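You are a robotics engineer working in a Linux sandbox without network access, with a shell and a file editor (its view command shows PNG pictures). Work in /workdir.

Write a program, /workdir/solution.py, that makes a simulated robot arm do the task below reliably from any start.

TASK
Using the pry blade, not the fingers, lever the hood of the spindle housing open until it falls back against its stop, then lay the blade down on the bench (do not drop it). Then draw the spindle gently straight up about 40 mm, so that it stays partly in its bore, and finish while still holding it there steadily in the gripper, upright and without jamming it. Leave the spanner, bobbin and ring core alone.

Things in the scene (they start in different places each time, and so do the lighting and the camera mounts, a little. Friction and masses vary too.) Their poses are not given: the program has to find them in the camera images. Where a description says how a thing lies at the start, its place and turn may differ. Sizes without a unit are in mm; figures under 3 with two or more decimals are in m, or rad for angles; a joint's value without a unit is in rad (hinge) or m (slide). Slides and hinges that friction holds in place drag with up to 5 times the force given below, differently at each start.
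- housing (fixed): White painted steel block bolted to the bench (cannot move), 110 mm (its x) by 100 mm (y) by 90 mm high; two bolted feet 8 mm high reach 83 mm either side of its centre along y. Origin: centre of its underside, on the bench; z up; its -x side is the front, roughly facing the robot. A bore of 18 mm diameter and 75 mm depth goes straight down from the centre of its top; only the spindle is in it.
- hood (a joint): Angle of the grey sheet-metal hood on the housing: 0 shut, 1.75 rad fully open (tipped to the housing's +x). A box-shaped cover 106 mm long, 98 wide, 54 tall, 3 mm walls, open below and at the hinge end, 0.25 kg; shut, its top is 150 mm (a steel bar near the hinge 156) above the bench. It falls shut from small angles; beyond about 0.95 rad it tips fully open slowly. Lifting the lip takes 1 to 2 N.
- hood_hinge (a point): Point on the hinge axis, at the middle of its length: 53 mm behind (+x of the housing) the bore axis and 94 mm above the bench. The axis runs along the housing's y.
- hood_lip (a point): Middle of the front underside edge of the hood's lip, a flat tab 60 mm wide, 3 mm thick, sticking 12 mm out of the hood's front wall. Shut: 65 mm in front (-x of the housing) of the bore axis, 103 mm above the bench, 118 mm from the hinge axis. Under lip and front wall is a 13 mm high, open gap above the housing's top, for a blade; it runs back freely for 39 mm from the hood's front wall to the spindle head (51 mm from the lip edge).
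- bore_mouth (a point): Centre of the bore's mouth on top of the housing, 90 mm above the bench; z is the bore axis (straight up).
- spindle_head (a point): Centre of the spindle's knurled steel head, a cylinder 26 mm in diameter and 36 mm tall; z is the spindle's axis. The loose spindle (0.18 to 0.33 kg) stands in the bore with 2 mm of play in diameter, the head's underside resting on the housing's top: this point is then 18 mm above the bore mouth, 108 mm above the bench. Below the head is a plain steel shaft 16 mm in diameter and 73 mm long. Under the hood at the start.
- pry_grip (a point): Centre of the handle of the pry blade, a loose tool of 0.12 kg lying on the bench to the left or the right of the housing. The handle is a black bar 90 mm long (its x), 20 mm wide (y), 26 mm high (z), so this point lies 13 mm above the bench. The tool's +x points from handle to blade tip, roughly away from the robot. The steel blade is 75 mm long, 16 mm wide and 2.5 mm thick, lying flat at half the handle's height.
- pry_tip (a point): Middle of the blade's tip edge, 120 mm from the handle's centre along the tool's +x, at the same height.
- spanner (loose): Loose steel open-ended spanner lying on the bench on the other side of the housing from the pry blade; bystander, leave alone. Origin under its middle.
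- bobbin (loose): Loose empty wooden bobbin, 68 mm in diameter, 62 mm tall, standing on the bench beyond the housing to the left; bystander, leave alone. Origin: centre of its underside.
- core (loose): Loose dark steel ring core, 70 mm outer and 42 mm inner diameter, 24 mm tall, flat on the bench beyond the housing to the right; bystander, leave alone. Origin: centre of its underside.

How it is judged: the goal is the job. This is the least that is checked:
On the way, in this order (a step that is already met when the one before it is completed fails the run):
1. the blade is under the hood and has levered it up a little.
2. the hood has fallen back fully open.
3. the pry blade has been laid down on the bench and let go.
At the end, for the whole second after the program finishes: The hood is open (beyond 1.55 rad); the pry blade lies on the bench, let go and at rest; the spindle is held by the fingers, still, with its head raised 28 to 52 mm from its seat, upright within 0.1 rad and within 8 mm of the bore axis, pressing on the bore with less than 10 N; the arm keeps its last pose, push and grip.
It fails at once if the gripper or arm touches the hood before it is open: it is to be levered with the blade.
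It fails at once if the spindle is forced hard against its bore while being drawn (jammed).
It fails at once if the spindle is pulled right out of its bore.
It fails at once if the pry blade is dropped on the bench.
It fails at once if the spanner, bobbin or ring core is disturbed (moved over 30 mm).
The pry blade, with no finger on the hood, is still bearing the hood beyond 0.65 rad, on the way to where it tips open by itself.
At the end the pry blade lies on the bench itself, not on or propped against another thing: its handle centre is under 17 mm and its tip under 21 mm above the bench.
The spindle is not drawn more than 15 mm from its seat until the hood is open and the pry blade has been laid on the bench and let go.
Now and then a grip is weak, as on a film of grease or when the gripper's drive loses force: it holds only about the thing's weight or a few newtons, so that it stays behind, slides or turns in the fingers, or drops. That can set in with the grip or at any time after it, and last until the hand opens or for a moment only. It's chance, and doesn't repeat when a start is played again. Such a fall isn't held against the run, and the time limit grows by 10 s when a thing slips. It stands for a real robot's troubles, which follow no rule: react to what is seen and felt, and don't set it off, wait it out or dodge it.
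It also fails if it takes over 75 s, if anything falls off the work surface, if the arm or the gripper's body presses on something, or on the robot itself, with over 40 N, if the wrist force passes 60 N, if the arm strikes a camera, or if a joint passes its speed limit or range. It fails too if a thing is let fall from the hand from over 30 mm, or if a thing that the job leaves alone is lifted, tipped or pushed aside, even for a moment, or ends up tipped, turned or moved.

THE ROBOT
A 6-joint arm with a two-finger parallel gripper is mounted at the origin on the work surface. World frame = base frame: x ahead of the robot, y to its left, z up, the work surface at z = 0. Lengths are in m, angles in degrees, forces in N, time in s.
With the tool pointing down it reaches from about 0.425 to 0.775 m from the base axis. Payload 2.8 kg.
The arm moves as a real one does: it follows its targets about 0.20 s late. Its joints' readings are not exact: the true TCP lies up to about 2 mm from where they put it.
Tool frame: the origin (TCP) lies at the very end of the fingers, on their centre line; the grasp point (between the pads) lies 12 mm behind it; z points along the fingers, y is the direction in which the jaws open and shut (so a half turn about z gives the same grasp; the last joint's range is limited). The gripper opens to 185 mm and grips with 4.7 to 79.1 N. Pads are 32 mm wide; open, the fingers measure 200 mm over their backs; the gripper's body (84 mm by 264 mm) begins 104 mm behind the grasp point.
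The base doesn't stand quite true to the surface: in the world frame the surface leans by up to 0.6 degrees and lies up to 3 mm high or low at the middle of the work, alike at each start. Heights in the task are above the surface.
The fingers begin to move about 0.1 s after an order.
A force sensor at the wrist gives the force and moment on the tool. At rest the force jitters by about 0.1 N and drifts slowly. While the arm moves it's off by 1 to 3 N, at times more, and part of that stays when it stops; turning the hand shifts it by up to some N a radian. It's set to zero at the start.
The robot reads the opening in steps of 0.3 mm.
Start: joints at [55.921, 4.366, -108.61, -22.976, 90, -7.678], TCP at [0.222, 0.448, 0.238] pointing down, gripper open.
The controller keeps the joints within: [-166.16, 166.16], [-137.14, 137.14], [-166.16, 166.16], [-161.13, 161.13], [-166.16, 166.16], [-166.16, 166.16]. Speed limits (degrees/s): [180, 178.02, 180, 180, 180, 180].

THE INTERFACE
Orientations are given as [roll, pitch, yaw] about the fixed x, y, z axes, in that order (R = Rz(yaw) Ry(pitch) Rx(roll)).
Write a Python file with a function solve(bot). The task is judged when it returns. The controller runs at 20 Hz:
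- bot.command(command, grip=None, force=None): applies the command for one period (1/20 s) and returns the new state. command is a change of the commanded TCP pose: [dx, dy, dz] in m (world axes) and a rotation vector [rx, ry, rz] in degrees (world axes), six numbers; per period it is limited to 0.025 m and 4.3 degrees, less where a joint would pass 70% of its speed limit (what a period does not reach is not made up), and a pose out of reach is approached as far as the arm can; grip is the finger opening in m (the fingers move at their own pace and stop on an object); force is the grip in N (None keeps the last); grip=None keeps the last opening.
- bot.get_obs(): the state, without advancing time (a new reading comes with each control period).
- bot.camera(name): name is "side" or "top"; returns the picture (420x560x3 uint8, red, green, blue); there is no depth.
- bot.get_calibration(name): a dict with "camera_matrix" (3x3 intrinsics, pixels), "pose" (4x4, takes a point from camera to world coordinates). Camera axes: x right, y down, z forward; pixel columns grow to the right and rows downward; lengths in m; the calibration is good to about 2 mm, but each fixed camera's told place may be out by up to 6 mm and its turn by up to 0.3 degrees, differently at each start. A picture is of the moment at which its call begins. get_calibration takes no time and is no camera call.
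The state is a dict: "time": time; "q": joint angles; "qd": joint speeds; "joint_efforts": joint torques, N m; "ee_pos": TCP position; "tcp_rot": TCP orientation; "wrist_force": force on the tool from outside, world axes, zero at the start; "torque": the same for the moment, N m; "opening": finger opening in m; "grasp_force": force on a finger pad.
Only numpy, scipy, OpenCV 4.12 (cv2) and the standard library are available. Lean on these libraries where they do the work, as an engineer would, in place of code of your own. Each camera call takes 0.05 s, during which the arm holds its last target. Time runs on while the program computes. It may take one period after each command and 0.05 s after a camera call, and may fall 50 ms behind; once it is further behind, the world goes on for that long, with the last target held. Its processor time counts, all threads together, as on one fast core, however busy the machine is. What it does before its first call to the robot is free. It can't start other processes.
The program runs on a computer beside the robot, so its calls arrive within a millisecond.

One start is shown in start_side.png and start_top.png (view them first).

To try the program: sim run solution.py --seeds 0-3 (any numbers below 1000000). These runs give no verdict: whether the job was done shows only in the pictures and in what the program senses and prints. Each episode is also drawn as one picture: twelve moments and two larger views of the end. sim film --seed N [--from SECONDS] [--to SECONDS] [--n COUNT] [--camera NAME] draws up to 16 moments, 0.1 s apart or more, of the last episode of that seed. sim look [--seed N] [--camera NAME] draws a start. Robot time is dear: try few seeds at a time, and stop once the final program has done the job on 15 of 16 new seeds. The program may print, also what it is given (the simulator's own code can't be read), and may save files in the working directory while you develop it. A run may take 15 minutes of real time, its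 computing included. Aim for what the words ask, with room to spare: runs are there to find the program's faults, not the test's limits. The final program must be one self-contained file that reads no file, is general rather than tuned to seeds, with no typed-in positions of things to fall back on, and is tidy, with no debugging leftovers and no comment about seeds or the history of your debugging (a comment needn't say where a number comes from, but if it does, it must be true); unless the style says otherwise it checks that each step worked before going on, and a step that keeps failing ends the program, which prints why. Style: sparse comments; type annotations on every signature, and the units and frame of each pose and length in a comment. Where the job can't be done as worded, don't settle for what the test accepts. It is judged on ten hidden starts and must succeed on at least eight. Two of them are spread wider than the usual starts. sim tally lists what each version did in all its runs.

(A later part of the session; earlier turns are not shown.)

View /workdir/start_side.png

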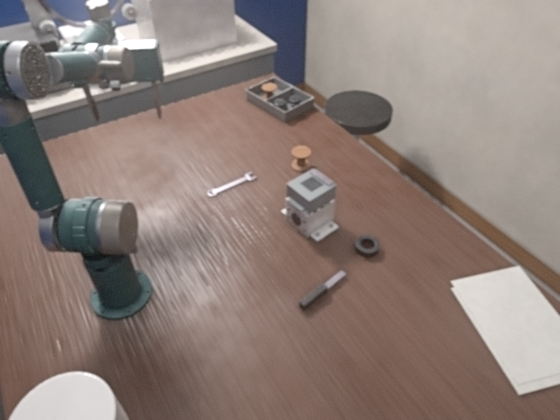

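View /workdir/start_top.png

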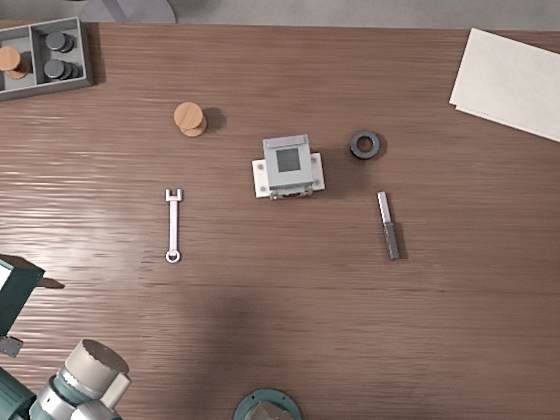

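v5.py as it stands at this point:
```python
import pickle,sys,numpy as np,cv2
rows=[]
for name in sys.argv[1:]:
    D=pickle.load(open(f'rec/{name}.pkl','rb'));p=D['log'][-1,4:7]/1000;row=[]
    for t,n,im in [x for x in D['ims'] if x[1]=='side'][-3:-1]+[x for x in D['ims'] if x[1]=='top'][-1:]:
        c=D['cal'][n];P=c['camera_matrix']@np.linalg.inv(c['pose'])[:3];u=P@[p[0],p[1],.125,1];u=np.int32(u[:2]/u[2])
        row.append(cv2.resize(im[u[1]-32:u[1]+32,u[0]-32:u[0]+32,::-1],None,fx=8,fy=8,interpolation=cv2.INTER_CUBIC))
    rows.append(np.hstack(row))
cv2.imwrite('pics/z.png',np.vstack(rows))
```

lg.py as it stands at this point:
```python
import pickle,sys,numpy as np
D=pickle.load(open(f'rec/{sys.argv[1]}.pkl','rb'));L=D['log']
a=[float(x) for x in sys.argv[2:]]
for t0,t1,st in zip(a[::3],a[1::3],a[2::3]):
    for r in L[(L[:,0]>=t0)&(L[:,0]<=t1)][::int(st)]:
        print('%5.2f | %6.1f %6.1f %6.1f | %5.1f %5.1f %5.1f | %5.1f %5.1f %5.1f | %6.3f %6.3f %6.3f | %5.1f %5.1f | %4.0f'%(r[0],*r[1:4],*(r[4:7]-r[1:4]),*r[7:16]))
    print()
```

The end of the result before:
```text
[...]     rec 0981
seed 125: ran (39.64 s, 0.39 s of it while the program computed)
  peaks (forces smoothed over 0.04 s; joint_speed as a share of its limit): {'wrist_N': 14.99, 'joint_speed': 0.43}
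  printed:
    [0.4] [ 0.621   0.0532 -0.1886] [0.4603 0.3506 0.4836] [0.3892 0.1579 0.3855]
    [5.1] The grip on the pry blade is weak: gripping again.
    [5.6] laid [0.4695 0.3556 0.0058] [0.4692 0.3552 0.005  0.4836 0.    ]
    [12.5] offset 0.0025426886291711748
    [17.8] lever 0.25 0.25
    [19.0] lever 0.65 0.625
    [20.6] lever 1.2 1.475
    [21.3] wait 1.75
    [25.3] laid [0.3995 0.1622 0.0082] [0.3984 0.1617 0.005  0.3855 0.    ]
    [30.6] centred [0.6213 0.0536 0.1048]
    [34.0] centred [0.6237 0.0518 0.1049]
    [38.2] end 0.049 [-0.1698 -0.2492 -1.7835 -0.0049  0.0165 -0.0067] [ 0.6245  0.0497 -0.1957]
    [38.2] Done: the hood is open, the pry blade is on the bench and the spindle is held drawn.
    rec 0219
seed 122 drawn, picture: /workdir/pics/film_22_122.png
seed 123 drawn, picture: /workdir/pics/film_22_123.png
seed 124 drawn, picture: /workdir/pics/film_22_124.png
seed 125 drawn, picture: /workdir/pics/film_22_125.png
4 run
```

```bash
cd /workdir; python3 v5.py 3464 5883 0981 0219; python3 lg.py 5883 4.5 7.2 2 10 12.5 2 23 25.6 2; python3 lg.py 0981 33.5 39 2;  python3 lg.py 0219 4.4 6.8 1
```

View /workdir/pics/film_22_123.png

View /workdir/pics/z.png

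```text
 4.52 |  584.1 -123.9   36.5 |   0.5   0.4   7.7 |   1.5  -1.6   0.4 | -0.606  0.116  0.049 |  59.9   0.0 |  -10
 4.62 |  584.1 -123.9   32.8 |   0.3   0.5   7.6 |   1.9  -1.2   0.0 | -0.611  0.109  0.059 |  59.9   0.0 |  -10
 4.72 |  584.1 -123.9   29.0 |   0.2   0.5   7.6 |   2.0  -1.1   0.5 | -0.602  0.106  0.041 |  59.9   0.0 |  -10
 4.82 |  584.1 -123.9   25.3 |   0.3   0.5   7.7 |   2.0  -1.5   0.3 | -0.610  0.101  0.037 |  59.9   0.0 |  -10
 4.92 |  584.1 -123.9   21.6 |   0.3   0.4   7.8 |   1.9  -1.7   0.4 | -0.618  0.123  0.060 |  59.9   0.0 |  -10
 5.02 |  584.1 -123.9   17.8 |   0.3   0.5   7.8 |   1.6  -1.3   0.4 | -0.613  0.104  0.041 |  59.9   0.0 |  -10
 5.12 |  584.1 -123.9   15.3 |   0.3   0.4   6.6 |   1.5  -1.5   0.0 | -0.604  0.115  0.056 |  59.9   0.0 |  -10
 5.22 |  584.1 -123.9   15.3 |   0.1   0.6   3.2 |   1.9  -1.6  -0.3 | -0.615  0.118  0.048 |  59.9   0.0 |  -10
 5.32 |  584.1 -123.9   15.3 |   0.1   0.6   1.4 |   1.6  -1.3   0.0 | -0.622  0.117  0.050 |  59.9   0.0 |  -10
 5.42 |  584.1 -123.9   15.3 |   0.3   0.5   1.1 |   1.8  -1.5   0.2 | -0.613  0.104  0.046 |  59.9   0.0 |  -10
 5.52 |  584.1 -123.9   15.3 |   0.4   0.4   1.1 |   1.9  -1.4   0.4 | -0.601  0.102  0.039 |  54.0   0.0 |  -10
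 5.62 |  584.1 -123.9   15.3 |   0.4   0.4   1.1 |   1.8  -1.6   0.4 | -0.611  0.107  0.050 |  46.5   0.0 |  -10
 5.72 |  584.1 -123.9   15.3 |   0.4   0.4   1.0 |   1.5  -2.0   0.1 | -0.692  0.153  0.049 |  38.4   0.0 |  -10
 5.82 |  584.1 -123.9   15.3 |   0.4   0.4   0.9 |   1.6  -1.5   0.2 | -0.671  0.116  0.052 |  30.3   0.1 |  -10
 5.92 |  584.1 -123.9   15.3 |   0.4   0.4   0.9 |   1.9  -1.5  -0.1 | -0.709  0.110  0.034 |  22.5  10.3 |  -10
 6.02 |  584.1 -123.9   15.3 |   0.4   0.4   0.8 |   1.7  -1.5   0.1 | -0.640  0.120  0.055 |  22.2  14.0 |  -10
 6.12 |  584.1 -123.9   15.3 |   0.3   0.5   0.8 |   2.0  -1.7   1.1 | -0.601 -0.012 -0.014 |  21.5  56.3 |  -10
 6.22 |  584.1 -123.9   15.3 |   0.3   0.5   0.8 |   2.2  -1.9   1.1 | -0.593 -0.018 -0.002 |  21.5  56.3 |  -10
 6.32 |  584.1 -123.9   16.4 |   0.3   0.5  -0.3 |   2.0  -1.7   1.1 | -0.597 -0.011 -0.017 |  21.5  56.3 |  -10
 6.42 |  584.1 -123.9   24.7 |   0.3   0.4  -8.6 |   2.1  -1.6   1.1 | -0.592 -0.016 -0.006 |  21.5  56.3 |  -10
 6.52 |  584.1 -123.9   37.9 |  -1.0   1.2 -20.7 |   2.0  -1.2  -1.8 | -0.787  0.123  0.042 |  21.5  56.2 |  -10
 6.62 |  584.1 -123.9   51.9 |  -3.1   2.4 -27.3 |   1.7  -1.2  -2.1 | -0.768  0.169  0.075 |  21.5  56.2 |  -10
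 6.72 |  584.1 -123.9   65.9 |  -2.5   2.0 -28.1 |   1.8  -1.1  -0.4 | -0.735  0.114  0.041 |  21.5  56.2 |  -10
 6.82 |  584.1 -123.9   79.1 |  -1.8   1.6 -27.4 |   1.7  -1.6  -1.7 | -0.718  0.110  0.049 |  21.5  56.2 |  -10
 6.92 |  584.1 -123.9   87.4 |  -1.6   1.5 -22.2 |   1.7  -2.0  -1.2 | -0.724  0.123  0.065 |  21.5  56.2 |  -10
 7.02 |  584.1 -123.9   88.5 |  -1.1   1.2 -11.5 |   1.5  -1.1  -0.3 | -0.690  0.113  0.058 |  21.5  56.2 |  -10
 7.12 |  584.1 -123.9   88.5 |  -0.4   0.9  -4.2 |   1.6  -1.6  -0.3 | -0.689  0.114  0.052 |  21.5  56.2 |  -10

10.02 |  389.4 -182.4   46.2 |   2.9  -2.5  24.2 |   1.5  -1.8  -0.7 | -0.664  0.313  0.055 |  22.2   7.4 |  -25
10.12 |  389.4 -182.4   35.2 |   2.8  -2.3  23.8 |   1.7  -1.9  -0.9 | -0.666  0.307  0.054 |  22.2   7.4 |  -25
10.22 |  389.4 -182.4   28.3 |   2.6  -2.2  19.2 |   1.9  -1.4  -1.0 | -0.693  0.315  0.063 |  22.2   7.4 |  -25
10.32 |  389.4 -182.4   27.3 |   2.1  -1.6  10.2 |   1.4  -1.5  -1.6 | -0.697  0.322  0.063 |  22.2   7.4 |  -25
10.42 |  389.4 -182.4   27.3 |   1.6  -1.1   4.3 |   1.8  -1.5  -1.5 | -0.709  0.316  0.053 |  22.2   7.4 |  -25
10.52 |  389.4 -182.4   27.3 |   1.3  -0.7   2.4 |   1.7  -1.7  -1.0 | -0.687  0.315  0.065 |  22.2   7.4 |  -25
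10.62 |  389.4 -182.4   26.7 |   1.2  -0.5   2.5 |   1.7  -1.8  -0.8 | -0.680  0.309  0.062 |  22.2   7.4 |  -25
10.72 |  389.4 -182.4   25.9 |   1.0  -0.4   2.9 |   1.7  -1.7  -0.9 | -0.679  0.314  0.057 |  22.2   7.4 |  -25
10.82 |  389.4 -182.4   24.9 |   0.8  -0.1   3.0 |   1.7  -1.9  -0.8 | -0.674  0.305  0.056 |  22.2   7.4 |  -25
10.92 |  389.4 -182.4   23.9 |   0.6   0.1   2.9 |   1.7  -1.9  -0.8 | -0.683  0.306  0.060 |  22.2   7.4 |  -25
11.02 |  389.4 -182.4   23.0 |   0.5   0.2   2.8 |   1.6  -2.0  -0.8 | -0.685  0.297  0.060 |  22.2   7.4 |  -25
11.12 |  389.4 -182.4   22.0 |   0.4   0.3   2.7 |   1.6  -1.9  -0.8 | -0.672  0.307  0.059 |  22.2   7.4 |  -25
11.22 |  389.4 -182.4   21.1 |   0.3   0.4   2.6 |   1.8  -2.0  -0.9 | -0.685  0.308  0.056 |  22.2   7.4 |  -25
11.32 |  389.4 -182.4   20.1 |   0.3   0.4   2.6 |   1.8  -1.9  -1.0 | -0.675  0.308  0.049 |  22.2   7.4 |  -25
11.42 |  389.4 -182.4   19.2 |   0.3   0.4   2.6 |   1.8  -1.7  -1.0 | -0.685  0.304  0.061 |  22.2   7.4 |  -25
11.52 |  389.4 -182.4   18.2 |   0.3   0.4   2.6 |   1.8  -1.9  -0.7 | -0.669  0.305  0.062 |  22.2   7.4 |  -25
11.62 |  389.4 -182.4   17.2 |   0.3   0.4   2.6 |   1.9  -2.0  -0.9 | -0.680  0.299  0.061 |  22.2   7.4 |  -25
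11.72 |  389.4 -182.4   16.3 |   0.3   0.4   2.6 |   1.8  -1.9  -0.7 | -0.677  0.309  0.057 |  22.2   7.4 |  -25
11.82 |  389.4 -182.4   15.3 |   0.4   0.4   2.7 |   0.5  -0.1   5.6 |  0.245  0.285  0.222 |  22.2   8.4 |  -25
11.92 |  389.8 -182.0   18.0 |   0.6  -0.3  -0.2 |  -0.8  -0.3  11.6 |  0.758  0.428  0.374 |  22.2   9.7 |  -25
12.02 |  389.8 -182.0   18.0 |   0.5  -0.3  -0.2 |   2.8  -2.2   1.0 | -0.549  0.162  0.021 |  25.0   0.0 |  -25
12.12 |  389.8 -182.0   18.0 |   0.3  -0.1  -0.4 |   1.7  -2.1   0.3 | -0.572  0.258  0.054 |  34.0   0.0 |  -25
12.22 |  389.8 -182.0   18.0 |  -0.1   0.4  -0.5 |   1.6  -2.0   0.2 | -0.562  0.268  0.069 |  44.0   0.0 |  -25
12.32 |  389.8 -182.0   18.0 |  -0.1   0.4   0.0 |   1.7  -1.9   0.3 | -0.550  0.246  0.058 |  52.7   0.0 |  -25
12.42 |  389.8 -182.0   18.0 |  -0.0   0.3   0.4 |   1.6  -1.9   0.3 | -0.557  0.253  0.062 |  54.6   0.0 |  -25

23.03 |  412.8   36.9  153.2 |   0.1   0.6   0.9 |   1.9  -1.0  -1.3 |  0.002  0.027  0.038 |  19.7  60.0 |  -12
23.13 |  412.8   36.9  152.8 |   0.2   0.5   1.2 |   1.9  -1.3  -1.4 |  0.001  0.024  0.036 |  19.7  60.0 |  -12
23.23 |  412.8   36.9  152.1 |   0.4   0.5   1.9 |   1.7  -1.0  -1.3 | -0.008  0.025  0.042 |  19.7  60.0 |  -12
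23.33 |  412.8   36.9  151.4 |   0.9   0.5   2.6 |   1.7  -0.9  -1.2 | -0.007  0.017  0.038 |  19.7  60.0 |  -12
23.43 |  412.8   36.9  150.6 |   1.6   0.4   3.2 |   1.9  -1.0  -1.2 | -0.002  0.025  0.040 |  19.7  60.0 |  -12
23.53 |  412.8   36.9  149.9 |   2.3   0.3   3.9 |   1.8  -0.9  -1.2 | -0.002  0.033  0.029 |  19.7  60.0 |  -12
23.63 |  412.8   36.9  149.1 |   2.4   0.3   4.0 |   2.0  -1.0  -1.3 | -0.010  0.011  0.044 |  19.7  60.0 |  -12
23.73 |  412.8   36.9  148.4 |   1.4   0.4   3.1 |   1.7  -0.7  -1.4 | -0.014  0.021  0.036 |  19.7  60.0 |  -12
23.83 |  412.8   36.9  147.7 |   0.9   0.4   2.7 |   1.8  -1.0  -1.2 | -0.012  0.023  0.046 |  19.7  60.0 |  -12
23.93 |  412.8   36.9  146.9 |   0.6   0.5   2.5 |   1.9  -1.0  -1.3 | -0.006  0.013  0.048 |  19.7  60.0 |  -12
24.03 |  412.8   36.9  146.2 |   0.5   0.5   2.4 |   1.7  -0.9  -1.1 | -0.003  0.022  0.032 |  19.7  60.0 |  -12
24.13 |  412.8   36.9  145.4 |   0.4   0.5   2.3 |   1.8  -0.9  -1.2 |  0.002  0.022  0.043 |  19.7  60.0 |  -12
24.23 |  412.8   36.9  144.7 |   0.3   0.3   2.2 |   2.0  -0.9  -1.1 |  0.007  0.012  0.044 |  19.7  60.0 |  -12
24.33 |  412.8   36.9  143.9 |   0.3   0.4   2.2 |   1.9  -1.0  -1.1 |  0.002  0.013  0.039 |  19.7  60.0 |  -12
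24.43 |  412.8   36.9  143.2 |   0.3   0.4   2.2 |   1.9  -0.9  -1.4 |  0.002  0.017  0.035 |  19.7  60.0 |  -12
24.53 |  412.8   36.9  142.4 |   0.3   0.4   2.2 |   2.0  -1.0  -1.4 |  0.006  0.011  0.034 |  19.7  60.0 |  -12
24.63 |  412.8   36.9  141.7 |   0.3   0.4   2.2 |   1.9  -0.9  -1.1 | -0.005  0.017  0.046 |  19.7  60.0 |  -12
24.73 |  412.8   36.9  141.0 |   0.3   0.4   2.2 |   1.9  -0.8  -1.2 | -0.002  0.011  0.039 |  19.7  60.0 |  -12
24.83 |  412.8   36.9  140.2 |   0.3   0.4   2.2 |   2.1  -1.0  -1.3 |  0.001  0.015  0.039 |  19.7  60.0 |  -12
24.93 |  412.8   36.9  139.5 |   0.6   0.3   2.5 |   1.3  -0.9   1.5 | -0.032 -0.087  0.039 |  19.7  60.0 |  -12
25.08 |  413.5   37.2  142.5 |   0.3  -0.0  -0.7 |   0.7  -1.0   4.2 | -0.066 -0.219  0.047 |  19.7  60.0 |  -12
25.18 |  413.5   37.2  145.2 |   0.0  -0.0  -3.7 |   3.6  -1.4   6.9 | -0.228 -1.142  0.046 |  19.7  60.0 |  -12
25.28 |  413.5   37.2  148.3 |  -0.6   0.0  -6.2 |   3.3  -1.3   4.4 | -0.159 -0.792  0.042 |  19.7  60.0 |  -12
25.38 |  413.5   37.2  150.0 |  -2.1   0.2  -6.9 |   1.7  -1.4  -1.9 | -0.001  0.022  0.044 |  19.7  60.0 |  -12
25.48 |  404.1   39.2  150.0 |   7.4  -1.9  -4.0 |   2.6  -1.3  -1.3 | -0.012 -0.037  0.046 |  19.7  60.0 |  -12
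25.58 |  387.5   42.7  150.0 |  23.3  -5.3   0.2 |   3.8  -1.3  -1.5 | -0.030 -0.149  0.044 |  19.7  60.0 |  -12

33.52 |  666.5  -35.3  104.0 |   0.1   0.3   0.6 |   0.2  -0.3  -0.4 |  0.008 -0.013 -0.014 |  59.9   0.0 |   49
33.62 |  666.5  -35.3  104.0 |   0.0   0.4   0.5 |  -0.4  -0.6   0.0 |  0.000 -0.016 -0.007 |  59.9   0.0 |   50
33.73 |  666.5  -35.3  104.0 |   0.0   0.4   0.5 |  -0.2  -0.3   0.0 | -0.002 -0.016 -0.006 |  59.9   0.0 |   51
33.83 |  666.5  -35.3  104.0 |   0.0   0.4   0.5 |  -0.2  -0.5  -0.0 | -0.005 -0.019 -0.018 |  56.2   0.0 |   51
33.92 |  666.5  -35.3  104.0 |  -0.0   0.4   0.5 |  -0.3  -0.3   0.0 |  0.006 -0.012  0.002 |  51.2   0.0 |   51
34.02 |  666.5  -35.3  104.0 |  -0.0   0.4   0.4 |  -0.9  -0.0   0.5 |  0.099  0.157 -0.007 |  46.5   0.5 |   51
34.12 |  666.4  -35.2  104.0 |   0.1   0.8   0.5 |  -6.7   3.3   6.8 |  0.956  1.737  0.035 |  41.5   3.8 |   51
34.23 |  665.7  -34.9  104.0 |   0.5   1.0   0.8 | -11.1   5.6   6.4 |  1.538  2.763  0.025 |  39.3   6.1 |   51
34.33 |  664.9  -34.4  104.0 |   1.1   0.6   0.8 | -10.9   5.7   6.5 |  1.579  2.686  0.032 |  39.0   6.1 |   51
34.42 |  664.0  -33.9  104.0 |   1.2   0.4   0.7 | -10.2   6.5   7.6 |  1.729  2.578  0.017 |  37.1   6.1 |   51
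34.52 |  663.3  -33.4  104.0 |   0.9   0.2   0.7 |  -9.6   6.9   8.4 |  1.889  2.461  0.001 |  35.3   6.1 |   51
34.62 |  662.5  -32.8  104.0 |   0.6  -0.1   0.7 |  -9.4   7.4   9.6 |  2.003  2.396 -0.009 |  33.1   6.1 |   51
34.73 |  661.8  -32.2  104.0 |   0.6  -0.6   0.7 |  -9.2   7.4   9.1 |  2.050  2.311  0.002 |  31.5   6.1 |   51
34.83 |  661.1  -31.5  104.0 |   0.5  -1.0   0.7 |  -9.0   7.8   8.8 |  2.085  2.253 -0.011 |  30.3   6.1 |   51
34.92 |  660.3  -30.9  104.0 |   0.5  -1.0   0.7 |  -9.4   7.6   8.7 |  2.061  2.283 -0.005 |  28.4   6.1 |   51
35.02 |  659.6  -30.2  104.0 |   0.5  -1.0   0.7 |  -9.1   7.7   8.8 |  2.025  2.309 -0.003 |  26.5   6.1 |   51
35.12 |  659.0  -29.7  104.0 |   0.6  -1.4   0.7 |  -3.6   3.9   4.2 |  1.034  0.906  0.002 |  25.9   6.0 |   51
35.23 |  658.8  -29.4  104.0 |   0.5  -1.6   0.8 |  -0.8   2.1   1.3 |  0.554  0.155  0.002 |  25.9   6.0 |   51
35.33 |  658.8  -29.3  104.0 |   0.3  -1.8   0.7 |  -0.1   1.0   1.3 |  0.271 -0.030  0.001 |  25.9   6.0 |   51
35.42 |  658.8  -29.2  104.0 |   0.1  -1.5   0.7 |   0.2  -0.7   0.8 | -0.100 -0.147 -0.016 |  25.9   6.0 |   51
35.52 |  658.8  -29.3  104.0 |   0.1  -1.0   0.7 |  -0.2  -0.7   1.0 | -0.155 -0.049 -0.007 |  25.3  34.9 |   51
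35.62 |  658.9  -29.3  104.0 |   0.1  -0.4   0.7 |   0.1  -1.0   0.6 | -0.236 -0.136 -0.013 |  25.3  34.9 |   51
35.73 |  658.9  -29.4  104.0 |   0.1  -0.1   0.7 |   0.3  -1.4   0.1 | -0.335 -0.219 -0.012 |  25.3  34.9 |   51
35.88 |  659.0  -29.5  104.2 |   0.0   0.3   0.5 |  -0.2  -0.8  -0.5 | -0.107 -0.009 -0.028 |  25.6  18.7 |   51
35.98 |  659.0  -29.5  103.4 |   0.1   0.5   1.3 |  -0.2  -0.8  -0.4 | -0.064 -0.020 -0.011 |  25.6   8.0 |   51
36.08 |  659.0  -29.5  103.4 |   0.1   0.5   1.3 |  -0.1  -0.7  -0.2 | -0.069 -0.022 -0.019 |  25.6  10.0 |   51
36.17 |  659.0  -29.5  103.4 |   0.4   0.5   1.6 |  -0.1  -0.5  -0.0 |  0.012 -0.020 -0.014 |  37.4   0.0 |   51
36.27 |  659.0  -29.5  103.4 |   0.5   0.5   1.7 |  -0.2  -0.3   0.1 | -0.000 -0.006 -0.006 |  54.6   0.0 |   51
36.38 |  659.0  -29.5  103.4 |   0.6   0.4   1.7 |   0.1  -0.3  -0.1 |  0.006 -0.007 -0.013 |  59.3   0.0 |   51
36.48 |  659.0  -29.5  103.4 |   0.6   0.5   1.7 |  -0.2  -0.3   0.0 |  0.008 -0.005 -0.019 |  59.9   0.0 |   51
36.58 |  659.0  -29.5  103.4 |   0.6   0.5   1.7 |  -0.1  -0.3   0.3 | -0.017 -0.015 -0.012 |  59.9   0.0 |   51
36.67 |  659.0  -29.5  103.4 |   0.3   0.5   1.5 |  -0.2  -0.3  -0.1 |  0.005  0.001 -0.016 |  59.9   0.0 |   51
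36.77 |  659.0  -29.5  103.4 |   0.3   0.5   1.3 |  -0.0  -0.3  -0.0 | -0.001 -0.001 -0.017 |  59.9   0.0 |   51
36.88 |  659.0  -29.5  103.6 |   0.3   0.5   1.1 |   0.0  -0.3  -0.0 | -0.009 -0.009 -0.018 |  59.9   0.0 |   51
36.98 |  659.0  -29.5  103.8 |   0.3   0.5   0.9 |  -0.0  -0.4   0.0 |  0.006 -0.005 -0.008 |  59.9   0.0 |   51
37.08 |  659.0  -29.5  104.0 |   0.2   0.5   0.7 |  -0.0  -0.3   0.0 |  0.006 -0.002 -0.010 |  59.9   0.0 |   51
37.17 |  659.0  -29.5  104.0 |   0.3   0.5   0.8 |  -0.2  -0.4  -0.0 |  0.005 -0.002 -0.014 |  59.9   0.0 |   51
37.27 |  659.0  -29.5  104.0 |   0.3   0.5   0.8 |  -0.1  -0.2   0.0 |  0.006 -0.007 -0.018 |  59.9   0.0 |   51
37.38 |  659.0  -29.5  104.0 |   0.3   0.5   0.8 |  -0.2  -0.2  -0.1 | -0.000  0.003 -0.008 |  59.9   0.0 |   51
37.48 |  659.0  -29.5  104.0 |   0.3   0.5   0.8 |  -0.1  -0.4  -0.1 |  0.000 -0.004 -0.015 |  59.9   0.0 |   51
37.58 |  659.0  -29.5  104.0 |   0.3   0.5   0.8 |  -0.1  -0.2  -0.0 |  0.011 -0.003 -0.011 |  59.9   0.0 |   51
37.67 |  659.0  -29.5  104.0 |   0.3   0.5   0.8 |  -0.1  -0.3  -0.1 |  0.007 -0.001 -0.004 |  56.2   0.0 |   51
37.77 |  659.0  -29.5  104.0 |   0.3   0.5   0.8 |  -0.2  -0.3  -0.0 | -0.001 -0.003 -0.010 |  51.2   0.0 |   51
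37.88 |  659.0  -29.5  104.0 |   0.0   0.5   0.6 |  -0.2  -0.3   0.0 | -0.006 -0.007 -0.003 |  46.5   0.0 |   51
37.98 |  659.0  -29.5  104.0 |  -0.1   0.6   0.5 |  -0.1  -0.5  -0.1 | -0.002 -0.010  0.005 |  41.5   0.0 |   51
38.08 |  659.0  -29.5  104.0 |  -0.1   0.5   0.5 |  -0.2  -0.3   0.2 |  0.003 -0.002 -0.013 |  36.2   0.0 |   51
38.17 |  659.0  -29.5  104.0 |  -0.2   0.6   0.4 |  -0.2  -0.3   0.1 | -0.005 -0.007 -0.024 |  31.2   0.0 |   51
38.27 |  659.0  -29.5  104.0 |  -0.2   0.7   0.4 |   0.4  -1.0   0.2 | -0.136 -0.151 -0.018 |  26.2   0.4 |   51
38.38 |  659.0  -29.6  104.0 |  -0.2   0.7   0.4 |  -0.3  -0.4   0.6 |  0.047  0.038 -0.022 |  25.9   6.0 |   51
38.48 |  659.0  -29.6  104.0 |  -0.2   0.7   0.4 |  -0.2  -0.5   0.4 | -0.006 -0.040 -0.013 |  25.3  35.0 |   51
38.58 |  659.0  -29.6  104.0 |  -0.2   0.7   0.4 |  -0.1  -0.4  -1.7 | -0.004 -0.016 -0.025 |  25.3  35.0 |   51
38.67 |  659.0  -29.6  104.0 |  -0.1   0.7   0.4 |  -0.6  -0.3  -1.1 |  0.018  0.042 -0.006 |  25.3  35.0 |   51
38.83 |  659.0  -29.5  104.2 |   0.0   0.7   0.3 |  -0.4  -0.5  -1.4 |  0.021  0.044 -0.013 |  25.3  35.0 |   51
38.92 |  659.0  -29.5  104.6 |   0.0   0.6  -0.2 |  -0.4  -0.3  -2.1 |  0.002  0.006 -0.020 |  25.3  35.0 |   51

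 4.43 |  469.2  355.2    5.0 |   0.4   0.4   0.9 |   0.5  -1.2   0.1 | -0.033 -0.007  0.002 |  30.3   0.0 |   28
 4.48 |  469.2  355.2    5.0 |   0.4   0.4   0.9 |   0.4  -1.2   0.5 | -0.087 -0.006  0.007 |  26.5   0.2 |   28
 4.53 |  469.2  355.2    5.0 |   0.4   0.4   0.9 |   0.7  -1.1   0.4 | -0.070 -0.043  0.002 |  22.5   0.1 |   28
 4.58 |  469.2  355.2    5.0 |   0.4   0.4   0.9 |   0.3  -1.3   0.6 | -0.041 -0.002 -0.004 |  20.0  15.0 |   28
 4.63 |  469.2  355.2    5.0 |   0.4   0.4   0.9 |   0.2  -1.0   0.6 |  0.005  0.044  0.004 |  20.0  15.0 |   28
 4.68 |  469.2  355.2    5.0 |   0.4   0.4   0.8 |   0.3  -1.1   0.5 | -0.012  0.015 -0.002 |  20.0  15.0 |   28
 4.73 |  469.2  355.2    5.0 |   0.4   0.4   0.9 |   0.4  -1.2   0.7 | -0.023 -0.004 -0.001 |  19.7  60.0 |   28
 4.78 |  469.2  355.2    5.0 |   0.4   0.4   0.9 |   0.4  -1.1   0.6 | -0.034  0.008  0.007 |  19.7  60.0 |   28
 4.83 |  469.2  355.2    5.0 |   0.4   0.4   0.9 |   0.3  -1.0   0.6 | -0.038 -0.004  0.011 |  19.7  60.0 |   28
 4.88 |  469.2  355.2    5.0 |   0.4   0.4   0.8 |   0.6  -1.2   0.4 | -0.032  0.001 -0.004 |  19.7  60.0 |   28
 4.93 |  469.2  355.2    5.0 |   0.4   0.4   0.9 |   0.5  -1.1   0.7 | -0.040 -0.001 -0.000 |  19.7  60.0 |   28
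 4.98 |  469.2  355.2    6.0 |   0.4   0.4  -0.1 |   0.4  -1.1   0.6 | -0.038 -0.014  0.003 |  19.7  60.0 |   28
 5.03 |  469.2  355.2    8.8 |   0.4   0.4  -3.0 |   0.3  -0.9   0.7 | -0.017  0.028  0.005 |  20.0  25.3 |   28
 5.08 |  469.6  355.6    5.9 |   0.0  -0.0   0.0 |   0.4  -0.9   0.4 |  0.043  0.007  0.005 |  20.0   5.5 |   28
 5.13 |  469.6  355.6    5.9 |  -0.0  -0.0  -0.0 |   0.4  -0.8   0.4 |  0.017 -0.014  0.003 |  20.0   8.0 |   28
 5.18 |  469.6  355.6    5.9 |   0.0  -0.0   0.0 |   0.4  -0.9   0.5 |  0.025 -0.001  0.003 |  20.0   8.0 |   28
 5.23 |  469.6  355.6    5.9 |   0.0  -0.0  -0.0 |   0.4  -0.9   0.4 |  0.018 -0.013  0.016 |  20.0   8.0 |   28
 5.28 |  469.6  355.6    5.9 |   0.0   0.0   0.0 |   0.4  -0.8   0.7 |  0.030 -0.017  0.005 |  20.0   8.0 |   28
 5.33 |  469.6  355.6    5.9 |  -0.0  -0.0  -0.0 |   1.3  -0.4   2.7 |  0.125 -0.245 -0.002 |  20.0   8.0 |   28
 5.38 |  469.6  355.6    5.9 |  -0.0  -0.0  -0.0 |   1.6  -0.4   4.4 |  0.155 -0.315  0.032 |  20.0   8.0 |   28
 5.43 |  469.6  355.6    5.9 |  -0.0  -0.1  -0.0 |   2.1  -0.1   5.5 |  0.223 -0.446  0.020 |  20.0   8.0 |   28
 5.48 |  469.6  355.6    5.9 |  -0.1  -0.1  -0.0 |   2.4   0.1   6.6 |  0.273 -0.515  0.017 |  20.0   8.0 |   28
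 5.53 |  469.5  355.6    5.8 |  -0.0  -0.0  -0.0 |   2.5   0.1   6.5 |  0.272 -0.516  0.011 |  20.0   8.0 |   28
 5.58 |  469.5  355.6    5.7 |  -0.0  -0.0   0.1 |   2.3   0.0   6.4 |  0.254 -0.517  0.014 |  20.0   8.0 |   28
 5.63 |  469.5  355.6    5.8 |  -0.0  -0.0  -0.0 |   2.3   0.2   6.6 |  0.272 -0.518  0.026 |  20.0   8.0 |   28
 5.68 |  469.5  355.6    5.8 |   0.0  -0.0   0.0 |   2.4   0.2   6.4 |  0.273 -0.515  0.013 |  20.0   8.0 |   28
 5.73 |  469.5  355.6    5.8 |   0.0  -0.0   0.0 |   2.4   0.2   6.4 |  0.266 -0.521  0.004 |  20.0   8.0 |   28
 5.78 |  469.5  355.6    5.8 |  -0.6  -0.3  -0.5 |   0.6  -1.2   0.1 | -0.033  0.002  0.005 |  22.8   0.0 |   28
 5.83 |  469.5  355.6    5.8 |  -0.7  -0.4  -0.7 |   0.6  -1.2   0.1 | -0.013 -0.006 -0.001 |  27.1   0.0 |   28
 5.88 |  469.5  355.6    5.8 |  -0.7  -0.4  -0.7 |   0.6  -1.1   0.1 | -0.016 -0.007 -0.001 |  31.8   0.0 |   28
 5.93 |  469.5  355.6    5.8 |  -0.7  -0.4  -0.7 |   0.5  -1.3   0.0 | -0.027 -0.002  0.003 |  36.8   0.0 |   28
 5.98 |  469.5  355.6    5.8 |  -0.7  -0.4  -0.6 |   0.4  -1.1   0.1 | -0.010 -0.020 -0.005 |  41.8   0.0 |   28
 6.03 |  469.5  355.6    5.8 |  -0.7  -0.4  -0.7 |   0.5  -1.2   0.1 | -0.028 -0.011 -0.005 |  46.8   0.0 |   28
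 6.08 |  469.5  355.6    5.8 |  -0.7  -0.4  -0.6 |   0.5  -1.0  -0.1 | -0.012 -0.011  0.003 |  51.8   0.0 |   28
 6.13 |  469.5  355.6    5.8 |  -0.6  -0.4  -0.5 |   0.6  -1.0   0.2 | -0.020 -0.014  0.007 |  54.0   0.0 |   28
 6.18 |  469.5  355.6    5.8 |  -0.5  -0.3  -0.3 |   0.7  -1.3   0.1 | -0.017 -0.025 -0.004 |  54.6   0.0 |   28
 6.23 |  469.5  355.6    5.8 |  -0.5  -0.3  -0.1 |   0.6  -1.1   0.0 | -0.017 -0.016 -0.001 |  54.9   0.0 |   28
 6.28 |  469.5  355.6    5.8 |  -0.6  -0.4  -0.1 |   0.4  -1.0  -0.1 | -0.034 -0.001 -0.000 |  54.9   0.0 |   28
 6.33 |  469.5  355.5    5.7 |  -0.5  -0.3   0.1 |   0.5  -1.2  -0.2 | -0.020 -0.004  0.012 |  54.9   0.0 |   28
 6.38 |  469.4  355.5    5.6 |  -0.2  -0.1   0.4 |   0.2  -1.0   0.2 | -0.011 -0.017  0.002 |  54.9   0.0 |   28
 6.43 |  469.4  355.4    5.5 |   0.0   0.1   0.7 |   0.4  -1.0   0.0 | -0.016 -0.017 -0.009 |  54.9   0.0 |   28
 6.48 |  469.3  355.4    5.4 |   0.1   0.1   0.8 |   0.5  -1.0   0.1 | -0.025 -0.006  0.004 |  54.9   0.0 |   28
 6.53 |  469.3  355.3    5.2 |   0.2   0.2   1.0 |   0.5  -1.2  -0.1 | -0.018 -0.007  0.004 |  54.9   0.0 |   28
 6.58 |  469.2  355.3    5.1 |   0.2   0.3   1.1 |   0.6  -1.1   0.0 | -0.027 -0.019 -0.000 |  54.9   0.0 |   28
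 6.63 |  469.2  355.2    5.0 |   0.3   0.3   1.2 |   0.3  -1.2   0.1 | -0.030 -0.008  0.002 |  54.9   0.0 |   28
 6.68 |  469.2  355.2    5.0 |   0.3   0.3   1.2 |   0.5  -1.1  -0.1 | -0.016 -0.001 -0.000 |  54.9   0.0 |   28
 6.73 |  469.2  355.2    5.0 |   0.3   0.3   1.2 |   0.5  -1.1  -0.1 | -0.018  0.004  0.000 |  54.9   0.0 |   28
 6.78 |  469.2  355.2    5.0 |   0.3   0.3   1.2 |   0.3  -1.1   0.0 | -0.024 -0.015  0.003 |  54.9   0.0 |   28
```

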